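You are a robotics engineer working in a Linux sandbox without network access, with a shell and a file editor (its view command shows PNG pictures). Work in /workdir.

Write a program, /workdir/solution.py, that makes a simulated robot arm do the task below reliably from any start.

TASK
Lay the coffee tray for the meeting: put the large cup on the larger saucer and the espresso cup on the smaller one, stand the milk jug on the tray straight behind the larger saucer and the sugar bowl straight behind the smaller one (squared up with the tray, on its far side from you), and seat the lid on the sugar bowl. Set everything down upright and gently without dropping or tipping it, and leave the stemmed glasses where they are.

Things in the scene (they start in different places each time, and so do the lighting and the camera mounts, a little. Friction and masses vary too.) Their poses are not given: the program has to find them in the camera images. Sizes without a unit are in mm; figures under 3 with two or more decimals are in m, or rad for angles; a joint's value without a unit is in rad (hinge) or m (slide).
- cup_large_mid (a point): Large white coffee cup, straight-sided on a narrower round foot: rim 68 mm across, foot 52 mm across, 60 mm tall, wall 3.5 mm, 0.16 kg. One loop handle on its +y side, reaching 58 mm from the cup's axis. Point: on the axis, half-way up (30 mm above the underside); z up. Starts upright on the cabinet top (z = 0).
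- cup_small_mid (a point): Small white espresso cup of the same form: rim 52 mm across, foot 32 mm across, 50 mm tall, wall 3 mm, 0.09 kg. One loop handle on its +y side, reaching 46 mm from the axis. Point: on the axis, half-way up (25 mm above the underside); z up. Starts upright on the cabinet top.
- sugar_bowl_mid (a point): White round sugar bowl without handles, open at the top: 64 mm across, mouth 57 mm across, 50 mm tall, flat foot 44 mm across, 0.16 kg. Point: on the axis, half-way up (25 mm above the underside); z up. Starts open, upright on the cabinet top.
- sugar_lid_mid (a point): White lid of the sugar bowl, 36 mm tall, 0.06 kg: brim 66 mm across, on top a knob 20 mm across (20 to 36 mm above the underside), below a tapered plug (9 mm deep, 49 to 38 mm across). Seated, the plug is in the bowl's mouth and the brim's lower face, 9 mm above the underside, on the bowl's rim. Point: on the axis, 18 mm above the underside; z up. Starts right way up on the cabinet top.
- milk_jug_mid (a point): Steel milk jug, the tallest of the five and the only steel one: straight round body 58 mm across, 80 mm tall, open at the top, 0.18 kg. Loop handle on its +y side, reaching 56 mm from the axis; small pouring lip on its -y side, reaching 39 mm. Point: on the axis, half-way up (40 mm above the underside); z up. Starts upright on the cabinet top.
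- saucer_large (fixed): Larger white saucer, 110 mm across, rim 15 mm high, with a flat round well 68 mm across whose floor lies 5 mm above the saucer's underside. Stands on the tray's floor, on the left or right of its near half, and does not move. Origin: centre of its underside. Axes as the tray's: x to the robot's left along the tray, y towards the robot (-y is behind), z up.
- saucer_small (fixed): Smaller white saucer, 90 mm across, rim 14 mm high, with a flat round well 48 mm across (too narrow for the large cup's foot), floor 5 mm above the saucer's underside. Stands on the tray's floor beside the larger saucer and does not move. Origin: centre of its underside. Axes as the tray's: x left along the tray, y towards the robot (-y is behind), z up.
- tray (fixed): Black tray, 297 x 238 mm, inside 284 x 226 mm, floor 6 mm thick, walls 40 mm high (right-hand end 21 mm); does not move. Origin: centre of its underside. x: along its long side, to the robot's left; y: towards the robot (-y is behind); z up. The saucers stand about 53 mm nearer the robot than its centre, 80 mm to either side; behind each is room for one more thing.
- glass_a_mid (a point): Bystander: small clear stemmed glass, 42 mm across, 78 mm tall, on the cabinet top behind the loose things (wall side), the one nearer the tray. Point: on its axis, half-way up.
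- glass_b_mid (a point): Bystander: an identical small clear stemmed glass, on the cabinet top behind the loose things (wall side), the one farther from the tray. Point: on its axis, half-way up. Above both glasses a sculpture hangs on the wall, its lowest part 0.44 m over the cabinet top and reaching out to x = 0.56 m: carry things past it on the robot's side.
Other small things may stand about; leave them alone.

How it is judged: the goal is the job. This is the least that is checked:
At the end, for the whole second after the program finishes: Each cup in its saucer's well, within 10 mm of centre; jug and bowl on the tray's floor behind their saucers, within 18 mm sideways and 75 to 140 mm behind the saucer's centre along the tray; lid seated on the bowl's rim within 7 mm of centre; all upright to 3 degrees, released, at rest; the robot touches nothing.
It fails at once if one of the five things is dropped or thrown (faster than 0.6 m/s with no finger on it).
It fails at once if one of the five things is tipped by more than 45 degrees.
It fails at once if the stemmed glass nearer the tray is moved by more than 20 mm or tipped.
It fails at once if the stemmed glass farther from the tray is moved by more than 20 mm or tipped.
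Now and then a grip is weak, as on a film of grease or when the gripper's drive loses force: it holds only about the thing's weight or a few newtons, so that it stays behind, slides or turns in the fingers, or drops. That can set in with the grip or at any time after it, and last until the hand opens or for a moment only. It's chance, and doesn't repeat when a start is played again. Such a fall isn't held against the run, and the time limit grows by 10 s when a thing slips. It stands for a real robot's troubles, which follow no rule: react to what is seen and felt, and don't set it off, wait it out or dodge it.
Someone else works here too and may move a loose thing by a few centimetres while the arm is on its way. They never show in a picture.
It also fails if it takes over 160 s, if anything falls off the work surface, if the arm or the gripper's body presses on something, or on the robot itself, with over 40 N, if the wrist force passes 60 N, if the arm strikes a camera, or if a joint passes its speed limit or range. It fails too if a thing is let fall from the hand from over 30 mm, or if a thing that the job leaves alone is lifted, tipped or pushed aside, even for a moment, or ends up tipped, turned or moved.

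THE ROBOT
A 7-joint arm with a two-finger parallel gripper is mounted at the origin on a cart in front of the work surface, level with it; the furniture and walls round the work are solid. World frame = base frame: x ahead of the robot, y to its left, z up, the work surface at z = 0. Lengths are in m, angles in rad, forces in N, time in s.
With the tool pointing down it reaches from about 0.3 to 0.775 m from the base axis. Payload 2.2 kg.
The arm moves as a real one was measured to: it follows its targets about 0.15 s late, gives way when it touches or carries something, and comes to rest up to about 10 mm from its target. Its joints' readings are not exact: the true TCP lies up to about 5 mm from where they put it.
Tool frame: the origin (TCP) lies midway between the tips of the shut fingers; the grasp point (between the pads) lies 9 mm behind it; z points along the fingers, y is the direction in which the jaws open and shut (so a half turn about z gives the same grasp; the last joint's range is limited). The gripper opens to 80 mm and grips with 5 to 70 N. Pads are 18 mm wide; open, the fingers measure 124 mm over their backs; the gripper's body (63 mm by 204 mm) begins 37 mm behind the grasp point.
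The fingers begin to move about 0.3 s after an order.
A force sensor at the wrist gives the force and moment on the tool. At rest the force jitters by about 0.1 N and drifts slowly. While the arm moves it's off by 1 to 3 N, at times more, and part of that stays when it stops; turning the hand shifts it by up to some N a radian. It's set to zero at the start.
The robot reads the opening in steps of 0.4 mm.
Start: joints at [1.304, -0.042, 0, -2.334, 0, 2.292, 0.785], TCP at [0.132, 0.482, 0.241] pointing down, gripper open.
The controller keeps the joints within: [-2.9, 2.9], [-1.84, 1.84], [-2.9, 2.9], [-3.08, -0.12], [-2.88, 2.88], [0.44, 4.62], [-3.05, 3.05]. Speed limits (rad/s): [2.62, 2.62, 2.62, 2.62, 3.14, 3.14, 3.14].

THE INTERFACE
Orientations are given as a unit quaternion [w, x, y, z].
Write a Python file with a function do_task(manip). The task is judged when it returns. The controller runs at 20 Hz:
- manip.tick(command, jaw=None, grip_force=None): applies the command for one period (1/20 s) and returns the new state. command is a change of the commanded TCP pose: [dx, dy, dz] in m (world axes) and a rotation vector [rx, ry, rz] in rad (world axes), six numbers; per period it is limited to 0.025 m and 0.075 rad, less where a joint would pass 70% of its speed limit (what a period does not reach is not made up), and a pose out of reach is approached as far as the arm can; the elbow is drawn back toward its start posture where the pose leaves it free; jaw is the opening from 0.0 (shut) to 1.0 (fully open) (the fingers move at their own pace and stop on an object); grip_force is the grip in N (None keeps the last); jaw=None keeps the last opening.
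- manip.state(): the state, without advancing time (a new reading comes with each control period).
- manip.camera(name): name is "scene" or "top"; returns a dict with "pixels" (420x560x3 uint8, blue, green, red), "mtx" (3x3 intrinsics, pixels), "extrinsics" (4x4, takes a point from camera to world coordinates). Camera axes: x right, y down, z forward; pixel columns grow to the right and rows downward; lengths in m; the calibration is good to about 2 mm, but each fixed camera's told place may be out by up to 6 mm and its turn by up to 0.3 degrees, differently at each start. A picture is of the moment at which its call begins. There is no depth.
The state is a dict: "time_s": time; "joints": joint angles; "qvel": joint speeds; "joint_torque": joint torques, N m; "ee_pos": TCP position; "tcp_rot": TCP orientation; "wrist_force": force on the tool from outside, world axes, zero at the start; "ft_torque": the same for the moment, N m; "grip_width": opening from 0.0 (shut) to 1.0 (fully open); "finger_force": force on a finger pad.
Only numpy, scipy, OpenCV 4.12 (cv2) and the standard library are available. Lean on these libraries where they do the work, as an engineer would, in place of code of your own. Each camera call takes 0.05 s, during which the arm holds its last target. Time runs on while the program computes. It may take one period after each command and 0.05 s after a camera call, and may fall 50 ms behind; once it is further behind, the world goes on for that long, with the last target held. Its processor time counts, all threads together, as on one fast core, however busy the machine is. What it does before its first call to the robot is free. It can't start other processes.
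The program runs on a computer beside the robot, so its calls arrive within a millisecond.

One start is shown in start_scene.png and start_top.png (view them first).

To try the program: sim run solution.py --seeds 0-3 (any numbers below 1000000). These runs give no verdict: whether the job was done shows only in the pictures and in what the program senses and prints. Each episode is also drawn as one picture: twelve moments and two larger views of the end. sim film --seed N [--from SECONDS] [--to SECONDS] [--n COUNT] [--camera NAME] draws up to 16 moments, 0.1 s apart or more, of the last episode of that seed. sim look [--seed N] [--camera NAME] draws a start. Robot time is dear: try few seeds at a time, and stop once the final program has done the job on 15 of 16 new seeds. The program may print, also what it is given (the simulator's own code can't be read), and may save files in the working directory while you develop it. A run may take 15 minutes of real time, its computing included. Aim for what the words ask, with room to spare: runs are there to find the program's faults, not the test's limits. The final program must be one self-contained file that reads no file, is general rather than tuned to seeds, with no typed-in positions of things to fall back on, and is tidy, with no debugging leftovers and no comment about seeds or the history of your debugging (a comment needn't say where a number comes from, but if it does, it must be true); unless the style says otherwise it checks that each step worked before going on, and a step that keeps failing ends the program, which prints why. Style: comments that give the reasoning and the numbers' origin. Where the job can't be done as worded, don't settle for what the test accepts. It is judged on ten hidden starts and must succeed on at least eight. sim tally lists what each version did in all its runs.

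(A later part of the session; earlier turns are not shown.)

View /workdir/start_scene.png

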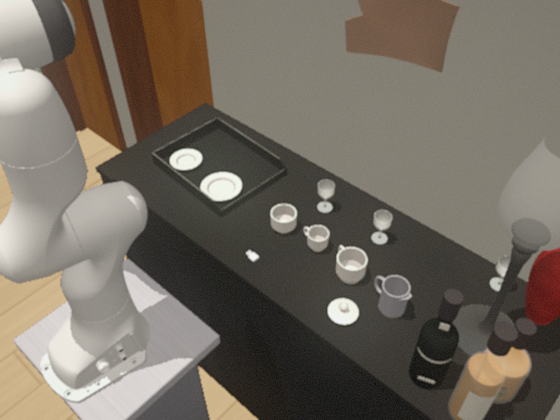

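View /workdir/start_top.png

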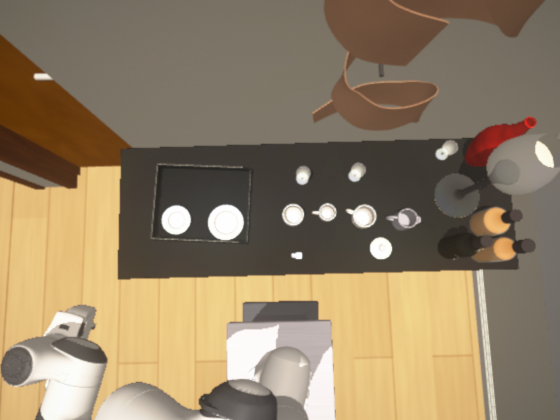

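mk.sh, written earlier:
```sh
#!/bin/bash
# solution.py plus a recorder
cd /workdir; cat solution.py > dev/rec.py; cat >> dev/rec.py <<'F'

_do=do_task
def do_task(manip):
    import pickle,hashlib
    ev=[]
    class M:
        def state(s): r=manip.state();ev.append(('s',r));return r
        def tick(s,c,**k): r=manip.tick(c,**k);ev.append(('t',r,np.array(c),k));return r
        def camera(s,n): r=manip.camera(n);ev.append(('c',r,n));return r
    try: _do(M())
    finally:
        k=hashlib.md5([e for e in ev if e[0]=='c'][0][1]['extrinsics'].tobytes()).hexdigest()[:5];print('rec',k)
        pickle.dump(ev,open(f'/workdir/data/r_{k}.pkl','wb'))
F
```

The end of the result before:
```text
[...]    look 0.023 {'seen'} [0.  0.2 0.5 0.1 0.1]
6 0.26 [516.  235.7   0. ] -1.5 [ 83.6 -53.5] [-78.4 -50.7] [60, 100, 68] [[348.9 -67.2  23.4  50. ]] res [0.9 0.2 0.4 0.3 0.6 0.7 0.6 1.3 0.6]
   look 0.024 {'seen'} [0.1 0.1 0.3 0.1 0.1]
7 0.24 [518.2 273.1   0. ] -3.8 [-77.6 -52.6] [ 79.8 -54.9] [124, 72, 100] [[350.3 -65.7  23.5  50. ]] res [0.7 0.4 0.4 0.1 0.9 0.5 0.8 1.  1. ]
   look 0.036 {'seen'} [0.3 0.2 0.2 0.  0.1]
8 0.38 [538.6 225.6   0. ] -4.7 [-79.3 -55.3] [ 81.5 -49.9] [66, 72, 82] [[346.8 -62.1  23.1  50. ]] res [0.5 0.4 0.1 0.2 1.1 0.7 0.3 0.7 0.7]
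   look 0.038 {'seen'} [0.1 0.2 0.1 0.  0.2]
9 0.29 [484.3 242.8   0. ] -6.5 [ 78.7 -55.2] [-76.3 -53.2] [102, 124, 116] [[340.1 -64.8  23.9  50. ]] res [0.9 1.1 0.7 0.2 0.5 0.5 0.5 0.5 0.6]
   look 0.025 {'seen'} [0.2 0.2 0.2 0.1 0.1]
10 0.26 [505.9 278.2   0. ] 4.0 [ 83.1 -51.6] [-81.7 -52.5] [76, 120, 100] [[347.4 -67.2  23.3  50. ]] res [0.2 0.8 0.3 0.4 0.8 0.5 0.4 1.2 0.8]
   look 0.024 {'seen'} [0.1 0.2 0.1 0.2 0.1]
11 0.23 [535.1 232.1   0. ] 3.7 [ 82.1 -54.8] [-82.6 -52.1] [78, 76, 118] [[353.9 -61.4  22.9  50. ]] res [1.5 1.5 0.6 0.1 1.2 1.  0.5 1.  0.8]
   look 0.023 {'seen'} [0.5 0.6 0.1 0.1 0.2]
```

```bash
cd /workdir; dev/mk.sh; time sim run dev/rec.py --seeds 0-1
```

```text
seed 0: ran (103.53 s, 0.43 s of it while the program computed)
  peaks (forces smoothed over 0.04 s; joint_speed as a share of its limit): {'wrist_N': 10.52, 'joint_speed': 0.3}
  printed:
      19.4 s  gripped [-0.3 -0.5] 22.00000017882689 0.95 w 50.2
      20.5 s  lifted [-0.3 -0.6] 22.000000118643758 0.88 w 50.2
      23.9 s  arrived [-0. -0.] 0.0 0.00 w 50.2
      25.6 s  touch 0.2 xy [ 0.7 -0.   0.2] yaws -0.70 -0.87 top 33
      27.9 s  set down the espresso cup
      36.6 s  gripped [-0.7  0.1] 24.792629314956297 0.91 w 66.9
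      37.7 s  lifted [-1.   0.2] 24.946406413420664 0.93 w 66.9
      41.1 s  arrived [-4.7  5.7] 1.3525714167323135e-08 0.00 w 66.9
      43.0 s  touch 0.0 xy [1.  0.1 0. ] yaws -0.35 -0.96 top 33
      45.2 s  set down the large cup
      53.3 s  gripped [0.3 0.2] 20.137527994366714 0.93 w 64.0
      54.4 s  lifted [0.4 0.2] 19.99581180156373 0.94 w 64.0
      59.3 s  arrived [-1.2  0.3] 24.000000017019275 0.88 w 64.0
      61.1 s  touch 0.3 xy [ 1.4 -0.1  0.3] yaws -0.87 -0.79 top 33
      63.4 s  set down the bowl
      72.7 s  gripped [1.7 1.8] 25.000000024913827 0.85 w 57.1
      73.8 s  lifted [1.8 1.7] 26.000000021208717 0.85 w 57.1
      79.0 s  arrived [-1.5 -0.7] 27.00000001739855 0.88 w 56.0
      80.6 s  touch 4.0 xy [ 0.2 -0.3  4. ] yaws -0.26 -0.87 top 33
      82.8 s  set down the jug
      91.5 s  gripped [-0.5  0.3] 30.0 0.96 w 18.2
      92.6 s  lifted [-0.5  0.1] 30.0 0.95 w 18.2
      98.5 s  arrived [-10.4  -0.1] 0.0 0.00 w 18.2
     100.0 s  touch 3.5 xy [-0.2 -0.2  3.5] yaws -0.87 -0.70 top 83
     102.0 s  set down the lid
     102.1 s  giving up: cannot find upright: lid
    rec b30f5
seed 1: ran (110.65 s, 0.45 s of it while the program computed)
  peaks (forces smoothed over 0.04 s; joint_speed as a share of its limit): {'wrist_N': 10.08, 'joint_speed': 0.33}
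  printed:
      19.5 s  gripped [ 0.4 -0.5] 23.000000079392517 0.95 w 67.7
      20.7 s  lifted [-0.1 -1.3] 24.000000146025954 0.98 w 67.7
      23.5 s  arrived [-2.5 -2.5] 0.0 0.00 w 67.7
      25.4 s  touch 0.1 xy [0.8 0.  0.1] yaws -0.70 -0.70 top 33
      27.6 s  set down the large cup
      36.0 s  gripped [-0.5 -0.4] 19.000000041262496 0.96 w 50.6
      37.1 s  lifted [-0.4 -0.5] 19.00000005257684 0.96 w 50.6
      42.0 s  arrived [ 2.5 -2.5] 0.0 0.00 w 50.6
      44.0 s  touch 0.2 xy [0.6 0.5 0.2] yaws -0.09 -0.61 top 55
      46.3 s  set down the espresso cup
      55.2 s  gripped [3.  1.5] 26.000000053111762 0.89 w 57.8
      56.3 s  lifted [2.7 1.2] 26.000000072978203 0.90 w 57.8
      61.2 s  arrived [0.8 1.4] 24.0 0.85 w 57.8
      63.2 s  touch 0.3 xy [0.1 0.1 0.3] yaws -0.79 -0.79 top 33
      65.4 s  set down the jug
      73.7 s  gripped [ 0.8 -0.2] 23.000000076205893 0.96 w 62.6
      74.8 s  lifted [ 0.8 -0.5] 24.00000011269635 0.96 w 62.6
      81.3 s  arrived [-3.4 -6.4] 23.000000000773277 0.49 w 62.6
      83.2 s  touch 0.3 xy [-0.7 -0.5  0.3] yaws -0.79 -0.70 top 83
      85.5 s  set down the bowl
      95.0 s  gripped [ 0.2 -0.7] 29.0 0.96 w 18.2
      96.1 s  lifted [ 0.6 -0.8] 31.0 0.96 w 18.2
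     102.2 s  arrived [ 3.4 -2.8] 3.0 0.99 w 18.2
     103.9 s  touch 0.4 xy [-0.1 -0.2  0.4] yaws -0.87 -0.70 top 83
     106.0 s  set down the lid
     109.2 s  the tray is laid; seen off centre, in mm: large cup 0.8, espresso cup 0.8, jug 0.9, bowl 2.0, lid 1.2
    rec ee39c
seed 0 drawn, picture: /workdir/pics/film_16_0.png
seed 1 drawn, picture: /workdir/pics/film_16_1.png
2 run

real	2m5.557s
user	0m0.021s
sys	0m0.008s
```

View /workdir/pics/film_16_0.png

```bash
cd /workdir; cat > dev/tr.py <<'E'
import pickle,sys,numpy as np
np.set_printoptions(precision=1,suppress=True,linewidth=200)
ev=pickle.load(open(f'/workdir/data/r_{sys.argv[1]}.pkl','rb'));a,b=map(float,sys.argv[2:4]);st=int(sys.argv[4]) if len(sys.argv)>4 else 1
for i,e in enumerate(x for x in ev if x[0]=='t'):
    s=e[1]
    if a<=s['time_s']<=b and i%st==0: print(f"{s['time_s']:.2f}",s['ee_pos']*1e3,s['wrist_force'],s['ft_torque']*100,f"{s['grip_width']*80:.1f} {s['finger_force']:.1f}")
E
python3 dev/tr.py b30f5 71 82 3; python3 dev/tr.py b30f5 98 101 2;  python3 dev/tr.py b30f5 0 20 8
```

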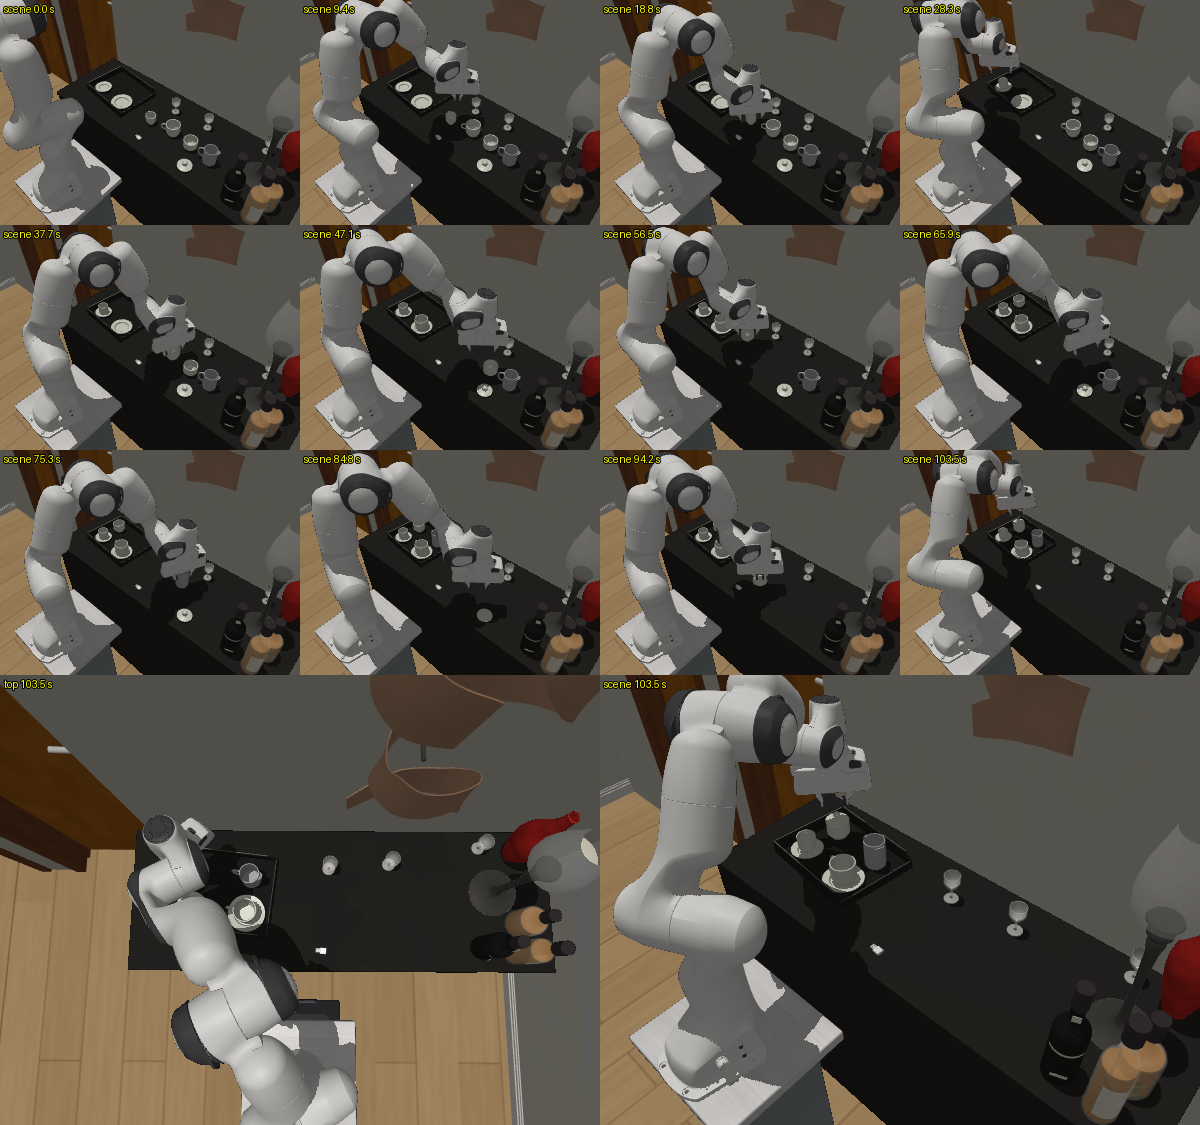

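```text
71.02 [ 450.3 -373.6   70.1] [-0.1  0.1 -0.6] [-2.3  1.1  0.2] 80.0 0.0
71.17 [ 451.  -374.1   61. ] [-0.3  0.3 -0.1] [-0.2  4.   0.3] 80.0 0.0
71.32 [ 452.8 -375.5   54.6] [-0.   0.6 -0.2] [-1.4  4.   0.6] 80.0 0.0
71.47 [ 454.6 -377.1   50.6] [0.3 0.5 0.2] [-3.4  2.3 -1. ] 80.0 0.0
71.62 [ 456.1 -378.2   48.9] [0.2 0.1 0.3] [-2.1  2.7  0.3] 80.0 0.0
71.77 [ 456.8 -378.8   48.5] [-0.   0.1  0.3] [-2.6  2.5 -0.3] 80.0 0.0
72.02 [ 456.9 -378.8   48.5] [-0.2  0.2  0.3] [-1.8  3.7 -0.4] 80.0 0.0
72.17 [ 456.9 -378.8   48.5] [-0.1  0.4  0.4] [-1.1  2.9  0.1] 80.0 0.0
72.32 [ 456.9 -378.8   48.5] [-0.   0.3  0.2] [-1.7  2.9  0.3] 69.1 0.0
72.47 [ 456.9 -378.9   48.5] [-0.   0.1  0.5] [0.7 7.3 0.7] 57.1 30.0
72.72 [ 456.9 -378.9   48.5] [-0.   0.3  0.9] [0.2 8.5 0. ] 57.1 30.0
72.87 [ 456.9 -378.8   48.5] [-0.4  0.1  0.9] [-0.5 12.9  0.4] 57.1 30.0
73.02 [ 456.8 -378.8   48.4] [ 0.5 -0.3  1.2] [-15.1  -5.9   0.2] 57.1 30.0
73.17 [ 456.2 -378.1   48.6] [ 0.1 -0.  -0.6] [-7.3 -6.1 -0.4] 57.1 30.0
73.32 [ 455.2 -377.2   50.2] [-0.5 -0.1 -1.9] [-2.4  3.5  0.3] 57.1 30.0
73.47 [ 456.  -377.8   55.8] [ 0.1 -0.1 -1.8] [-4.2  2.2  0.8] 57.1 30.0
73.62 [ 456.7 -378.5   61.2] [-0.2 -0.3 -0.7] [-4.5  0.8  0.5] 57.1 30.0
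73.87 [ 455.5 -378.1   63. ] [-0.   0.2 -1.5] [-2.4  3.2  0.1] 57.1 30.0
74.02 [ 455.7 -377.6   63.2] [-0.2  0.  -1.9] [-2.8  3.9  0.6] 57.1 30.0
74.17 [ 459.9 -376.7   66.4] [ 0.1 -0.1 -1.1] [-9.2  4.3 -0.3] 57.1 30.0
74.32 [ 465.1 -369.    67.5] [-0.  -1.  -1.8] [-13.1   6.   -0.2] 57.1 30.0
74.47 [ 469.7 -349.2   65.2] [-1.2 -0.3 -1.6] [-7.9  8.1 -0.5] 57.1 30.0
74.62 [ 475.7 -322.8   64.4] [ 0.5  0.1 -1.1] [-3.3  3.8 -0.7] 57.1 30.0
74.77 [ 480.3 -296.4   65.2] [ 0.1  0.4 -1.6] [-2.8  2.8 -1.1] 57.1 30.0
74.92 [ 483.3 -271.4   65.8] [ 0.4 -0.3 -1.5] [-3.5  4.   0.8] 57.1 30.0
75.07 [ 486.  -246.3   65.9] [-0.1 -0.2 -2. ] [-5.1  3.1 -0.6] 57.1 30.0
75.22 [ 488.7 -220.8   65.9] [ 0.4 -0.2 -2.2] [-4.   0.7 -0.7] 56.0 30.0
75.37 [ 490.9 -195.4   66.1] [ 0.7  0.1 -0.7] [-3.   0.6 -1.2] 56.0 30.0
75.52 [ 492.8 -170.1   66.4] [ 0.9  0.  -1.6] [-3.5  0.8 -0.7] 56.0 30.0
75.67 [ 494.4 -144.2   66.7] [ 1.1 -0.5 -1.6] [-4.2  0.2 -0.1] 56.0 30.0
75.82 [ 496.  -118.    66.9] [ 0.6 -0.4 -0.5] [-2.8  0.5 -1.4] 56.0 30.0
75.97 [497.3 -92.   67.3] [ 0.9 -0.4 -1.6] [-2.6 -0.2 -0.2] 56.0 30.0
76.12 [498.6 -66.5  67.7] [ 1.3 -0.3 -1. ] [-2.6 -0.7 -0.5] 56.0 30.0
76.27 [500.3 -41.2  68.1] [ 1.6 -0.8 -1.4] [-2.8 -2.5 -0.5] 56.0 30.0
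76.42 [501.3 -15.8  67.9] [ 1.1  0.6 -1.2] [-2.7 -6.2 -1.7] 56.0 30.0
76.57 [500.7   9.4  67.7] [ 0.5 -0.2 -2.6] [ 0.2  7.2 -0.5] 56.0 30.0
76.72 [507.4  31.9  76. ] [ 1.9 -1.2 -0.4] [ -3.  -15.6  -2. ] 56.0 30.0
76.87 [507.9  54.   80.1] [ 0.9 -1.2 -1.4] [-5.5  0.2 -1.6] 56.0 30.0
77.02 [511.3  77.4  83. ] [ 1.4 -0.7 -2.4] [-3.9  1.4 -0.9] 56.0 30.0
77.17 [520.6 100.   84.8] [ 1.1 -1.  -1.2] [-3.9 -4.5 -1.9] 56.0 30.0
77.32 [532.5 120.7  84.4] [ 0.9 -1.1 -0.7] [-1.2 -5.4 -0.1] 56.0 30.0
77.47 [545.2 136.9  82.4] [ 2.3 -0.2 -1.2] [ 4.6 -7.7 -1.3] 56.0 30.0
77.62 [555.7 144.1  77.2] [ 1.7 -0.5 -1.6] [ 1.8 -8.  -1.5] 56.0 30.0
77.77 [561.4 144.6  72. ] [ 2.1 -1.2 -1.6] [-4.8 -6.6 -2.5] 56.0 30.0
77.92 [564.8 144.3  70.6] [ 2.1 -1.2 -2. ] [-5.7 -6.5 -1. ] 56.0 30.0
78.07 [565.7 145.3  71.2] [ 1.8 -1.1 -1.4] [-4.5 -5.  -1.4] 56.0 30.0
78.22 [565.2 146.2  71.4] [ 2.1 -0.6 -1.3] [-2.7 -5.7 -1.1] 56.0 30.0
78.37 [564.6 146.1  71.2] [ 1.9 -0.6 -1.3] [-3.1 -5.9 -0.9] 56.0 30.0
78.52 [564.4 145.7  71.1] [ 1.8 -0.9 -1.4] [-3.6 -5.4 -1.7] 56.0 30.0
78.67 [564.4 145.5  71.1] [ 1.7 -0.9 -1.6] [-3.9 -6.4 -1. ] 56.0 30.0
78.82 [564.4 145.5  71.1] [ 1.6 -1.  -1.4] [-2.8 -6.2 -1.2] 56.0 30.0
79.07 [564.4 145.6  71.1] [ 2.  -0.9 -1.4] [-3.8 -5.5 -2.4] 56.0 30.0
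79.22 [564.4 145.6  71.1] [ 1.7 -0.7 -1.7] [-4.1 -5.8 -1.4] 56.0 30.0
79.37 [564.5 145.5  71.1] [ 1.6 -0.6 -1.7] [-2.6 -3.9 -1.5] 56.0 30.0
79.52 [565.2 145.5  71.6] [ 1.9 -0.9 -1.4] [-4.3 -4.2 -1.2] 56.0 30.0
79.67 [564.8 145.2  70.6] [ 2.1 -0.8 -1.3] [-3.2 -7.3 -0.5] 56.0 30.0
79.82 [563.  144.7  66.6] [ 1.9 -1.1 -1.5] [-2.8 -7.5 -0.2] 56.0 30.0
79.97 [561.8 144.5  61.9] [ 2.  -0.6 -1.6] [-1.7 -6.8 -1. ] 56.0 30.0
80.12 [562.3 144.8  58.6] [-1.6 -1.8  8. ] [-21.2  57.8  -1.5] 56.0 30.0
80.27 [563.3 145.1  58.6] [ 1.6 -1.   0.1] [-5.1 -0.  -1.7] 56.0 30.0
80.42 [563.5 145.2  58.6] [ 1.3 -1.2  0.9] [-6.4  4.6 -0.6] 56.0 30.0
80.57 [563.8 145.3  58.5] [ 0.7 -1.2  2.7] [-6.6 13.6 -1.4] 56.0 30.0
80.72 [563.9 145.3  58.5] [ 0.7 -1.2  2.8] [-8.9 12.7 -2.2] 56.0 30.0
80.87 [563.9 145.3  58.5] [ 0.7 -1.1  2.7] [-8.2 13.8 -0. ] 56.0 30.0
81.02 [563.8 145.4  57.6] [ 1.8 -0.9  0.2] [-2.  -5.5 -1.7] 62.2 0.0
81.17 [563.6 145.3  55.5] [ 1.9 -1.  -0.2] [-3.9 -5.4 -0.8] 76.4 0.0
81.32 [563.7 145.3  55.3] [ 1.8 -0.8  0.2] [-3.5 -4.  -1.2] 80.0 0.0
81.47 [563.7 145.3  55.3] [ 1.7 -0.8  0.2] [-2.4 -4.7 -1.6] 80.0 0.0
81.62 [563.8 145.3  55.4] [ 1.7 -0.6  0.5] [-1.8 -6.  -0.8] 80.0 0.0
81.77 [563.3 145.2  55.2] [ 2.1 -0.6  0.7] [-1.4 -6.2 -0.8] 80.0 0.0
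81.92 [562.1 144.9  55.7] [ 1.9 -1.  -0.4] [-2.4 -3.6 -1.2] 80.0 0.0
98.02 [584.9 306.3  90.3] [ 1.2 -0.4 -0.8] [ 0.2 -3.4 -2.1] 18.2 30.0
98.12 [584.9 306.2  90.2] [ 1.6 -0.4 -0.7] [-1.7 -3.3 -1. ] 18.2 30.0
98.22 [584.8 306.4  90.2] [ 1.5 -0.5 -0.9] [-1.2 -4.1 -0.9] 18.2 30.0
98.32 [584.6 306.7  90.2] [ 1.3 -0.5 -0.6] [-1.  -3.7 -0.5] 18.2 30.0
98.42 [584.4 307.   90.2] [ 1.5 -0.6 -0.8] [-1.  -4.7 -0.9] 18.2 30.0
98.62 [584.2 307.4  90.1] [ 1.6 -0.3 -0.4] [-2.3 -5.9 -0.7] 18.2 30.0
98.72 [584.1 307.4  90.1] [ 1.6 -0.6 -0.7] [-2.8 -5.  -0.6] 18.2 30.0
98.82 [584.1 307.4  90. ] [ 1.4 -0.5 -0.7] [-1.8 -6.   0.2] 18.2 30.0
98.92 [585.3 308.3  90.6] [ 0.9 -0.8 -0.1] [-4.1 -0.7  0.1] 18.2 30.0
99.02 [588.  310.1  91.9] [ 1.6 -0.1  0. ] [-0.7 -6.6 -0.1] 18.2 30.0
99.12 [588.7 310.4  92. ] [ 1.8 -0.4  0.1] [-1.8 -4.7  0.3] 18.2 30.0
99.22 [587.6 309.7  89.7] [ 1.3 -0.8  0. ] [-3.6 -3.1 -0.5] 18.2 30.0
99.32 [585.9 308.7  85.5] [ 1.3 -0.7 -0.8] [-4.  -1.3 -0.4] 18.2 30.0
99.42 [584.6 307.9  81.1] [ 2.1 -0.5 -0.4] [-4.1 -2.7 -1.4] 18.2 30.0
99.52 [583.9 307.4  77.5] [ 1.8 -0.5 -0.7] [-3.6 -3.7 -2.2] 18.2 30.0
99.62 [583.4 307.1  75.2] [ 1.3 -0.9 -0. ] [-3.9 -3.  -1.3] 18.2 30.0
99.72 [583.1 306.9  73.9] [ 1.3 -0.3 -0.7] [-2.8 -4.5 -1. ] 18.2 30.0
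99.82 [583.1 306.9  73.6] [ 1.2 -0.6  1. ] [-7.7 -1.9 -1.7] 18.2 30.0
99.92 [583.1 306.9  73.6] [ 1.3 -0.7  1.2] [-8.4 -3.1 -1.9] 18.2 30.0
100.02 [583.1 306.9  73.5] [ 1.3 -0.7  1.9] [-8.7 -4.2 -1.9] 18.2 30.0
100.12 [583.2 306.9  73.5] [ 1.2 -0.9  1.7] [-8.9 -3.5 -0.8] 18.2 30.0
100.22 [583.2 306.9  73.5] [ 1.4 -0.7  2.1] [-9.2 -5.5 -2.2] 18.2 30.0
100.32 [583.2 306.8  73.4] [ 1.1 -0.8  1.8] [-8.5 -4.7 -1.4] 18.2 30.0
100.42 [583. 307.  73.] [ 1.5 -0.6  0.1] [-1.6 -4.3 -0.9] 24.4 0.0
100.52 [582.8 306.9  72. ] [ 1.4 -0.4 -0.2] [-2.1 -4.5 -1.6] 33.8 0.0
100.62 [582.7 306.8  71.4] [ 1.5 -0.4  0.2] [-1.3 -3.7  0.1] 42.2 0.0
100.72 [582.8 306.8  71.4] [ 1.4 -0.4 -0. ] [-1.6 -2.9 -0.4] 43.6 0.0
100.82 [582.8 306.8  71.4] [ 1.2 -0.4  0.1] [-2.8 -3.9 -0.9] 44.0 0.0
100.92 [582.8 306.8  71.4] [ 1.3 -0.4  0.2] [-1.9 -4.6 -0.5] 44.0 0.0
0.46 [131.7 481.7 240.8] [ 0.1 -0.2  0.1] [0.7 1.  0. ] 80.0 0.0
0.86 [141.5 479.1 239.9] [-0.7 -0.2  0.5] [6.3 9.2 0.5] 69.1 0.0
1.26 [220.5 430.8 215.7] [0.1 0.4 0.1] [ 3.7 -5.1 -0.1] 29.8 0.0
1.66 [309.4 365.1 182.9] [ 0.8 -0.4  0.1] [-5.4  0.9 -0.5] 0.4 0.0
2.06 [403.1 307.2 161.2] [ 1.1 -0.2  0.3] [-2.2 -0.1 -0.2] 0.4 0.0
2.46 [494.2 248.2 132.2] [ 1.6 -0.4 -0.2] [-1.9 -4.5 -1.6] 0.4 0.0
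2.86 [537.1 219.7 106.8] [ 1.7 -1.  -0.4] [-3.1 -7.4 -1.6] 0.4 0.0
3.26 [546.3 229.7 114.3] [ 1.9 -0.2  0.8] [ 0.8 -9.5 -1. ] 0.4 0.0
3.66 [542.6 227.7  80.5] [ 1.1 -0.8 -0.4] [-3.2 -5.  -1.1] 0.4 0.0
4.06 [541.4 226.5  39.2] [ 1.5 -0.7  0.2] [-2.1 -3.8 -0.9] 0.4 0.0
4.46 [543.1 226.8  32.3] [ 1.4 -0.6 -0. ] [-4.6 -3.7 -0.1] 0.4 0.0
4.96 [542.8 225.7  30.9] [ 1.4 -0.5 -0. ] [-2.5 -3.6 -0.4] 0.4 0.0
5.36 [542.6 225.4  30. ] [ 1.3 -0.4  0.6] [-1.7 -4.4 -0.7] 0.4 0.0
5.76 [540.1 224.3  14.8] [ 1.5 -0.8 -0.1] [-1.5 -3.9 -0.6] 0.4 0.0
6.16 [541.5 224.9  10.3] [ 1.4 -0.4  0.2] [-0.4 -4.8 -1.5] 0.4 0.0
6.66 [541.8 225.    8.3] [-3.1 -2.1  8.9] [-44.1  89.4  -4.9] 0.4 4.3
7.06 [541.5 224.9   8.6] [ 1.4 -0.6 -0.3] [-0.7 -5.  -0.4] 0.4 0.0
7.46 [547.  228.6  55.2] [1.5 0.4 0.4] [ 0.3 -7.6 -1.5] 0.4 0.0
7.86 [542.9 226.3 102.8] [ 1.7 -0.6  0.9] [-1.2 -5.1 -1.1] 0.4 0.0
8.26 [541.7 223.6 109.9] [ 1.7 -0.4 -0.4] [ 0.9 -1.  -0.3] 0.4 0.0
8.66 [544.6 178.7 113.4] [ 1.7 -1.1 -1.1] [ 8.1 -3.4 -0.5] 0.4 0.0
9.06 [528.9  60.3 113.8] [ 0.9 -1.4  0.3] [-1.2 -4.  -1.2] 0.4 0.0
9.46 [509.4 -54.2 114.7] [ 1.9 -1.5  0.5] [-2.1 -4.5 -1.9] 0.4 0.0
9.86 [ 483.3 -166.   114.2] [ 1.2 -1.6 -0.3] [-1.8 -2.2 -0.7] 0.4 0.0
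10.26 [ 463.  -275.   115.5] [ 1.1 -1.4 -0.6] [-6.4 -6.6 -1.9] 0.4 0.0
10.66 [ 455.6 -341.9  112.6] [ 2.7 -3.   0.2] [-13.4  -4.6  -1.9] 0.4 0.0
11.06 [ 465.4 -341.7  111.8] [ 2.8 -1.7  0. ] [-4.4 -8.5 -2.9] 0.4 0.0
11.62 [ 467.8 -343.8  112.7] [ 1.7 -1.9 -0.2] [-8.8 -1.  -1.7] 0.4 0.0
12.02 [ 480.  -315.9  116.3] [ 2.2 -3.4 -0.6] [-20.7  -1.9  -4. ] 25.8 0.0
12.42 [ 479.7 -204.9  115.2] [1.  0.3 0.1] [-4.3 -4.7 -2.9] 65.8 0.0
12.82 [473.1 -94.4 116. ] [ 1.1 -0.7 -0.4] [-0.5 -2.2 -0.6] 76.0 0.0
13.22 [467.4 -42.6 116.8] [ 1.3 -0.2  0.3] [ 1.4 -1.3 -1.8] 76.0 0.0
13.82 [460.3 -42.8 113.8] [ 1.7 -0.7  0.1] [-3.3 -3.8 -0.3] 76.0 0.0
14.22 [460.4 -41.8 113.9] [ 1.4 -0.6  0.1] [-2.1 -1.9 -2. ] 76.0 0.0
14.62 [459.3 -41.7 113.2] [ 1.6 -0.7  0.1] [-2.1 -3.9 -1. ] 76.0 0.0
15.02 [456.3 -42.8  98.5] [ 1.  -1.1 -0.1] [-2.6 -3.9 -1.6] 76.0 0.0
15.42 [458.7 -42.3  66.6] [ 1.  -0.8  0.1] [-1.4 -2.4  0.5] 76.0 0.0
15.82 [462.5 -41.6  62.4] [ 1.4 -0.6  0.2] [-2.6 -3.1 -0.2] 76.0 0.0
16.22 [462.1 -41.7  61.8] [ 1.4 -0.5  0.2] [-0.8 -2.  -0.6] 76.0 0.0
16.62 [461.9 -41.8  61.5] [ 1.4 -0.6  0.3] [-2.5 -2.3 -0.8] 76.0 0.0
17.12 [461.9 -41.8  61.5] [ 1.4 -0.5  0.1] [-1.6 -2.4 -0.4] 76.0 0.0
17.52 [458.6 -41.5  55.9] [ 1.4 -0.1 -0.3] [-2.1 -4.3 -1.9] 76.0 0.0
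17.92 [457.3 -41.2  39.1] [ 1.5 -0.1  0.1] [-1.2 -3.6 -1.7] 76.0 0.0
18.32 [461.5 -41.5  29.1] [ 1.5 -0.8 -0. ] [-2.1 -2.9 -1.2] 76.0 0.0
18.82 [462.2 -41.6  29.2] [ 1.3 -0.4  0.2] [-2.9 -2.4 -0.9] 76.0 0.0
19.22 [462.2 -41.6  29.2] [ 1.4 -0.4  0.1] [ 2.  -1.8 -1.8] 50.2 30.0
19.72 [462.  -41.6  29.1] [ 2.3 -0.7  3.3] [ -4.2 -25.   -0.6] 50.2 29.9
```

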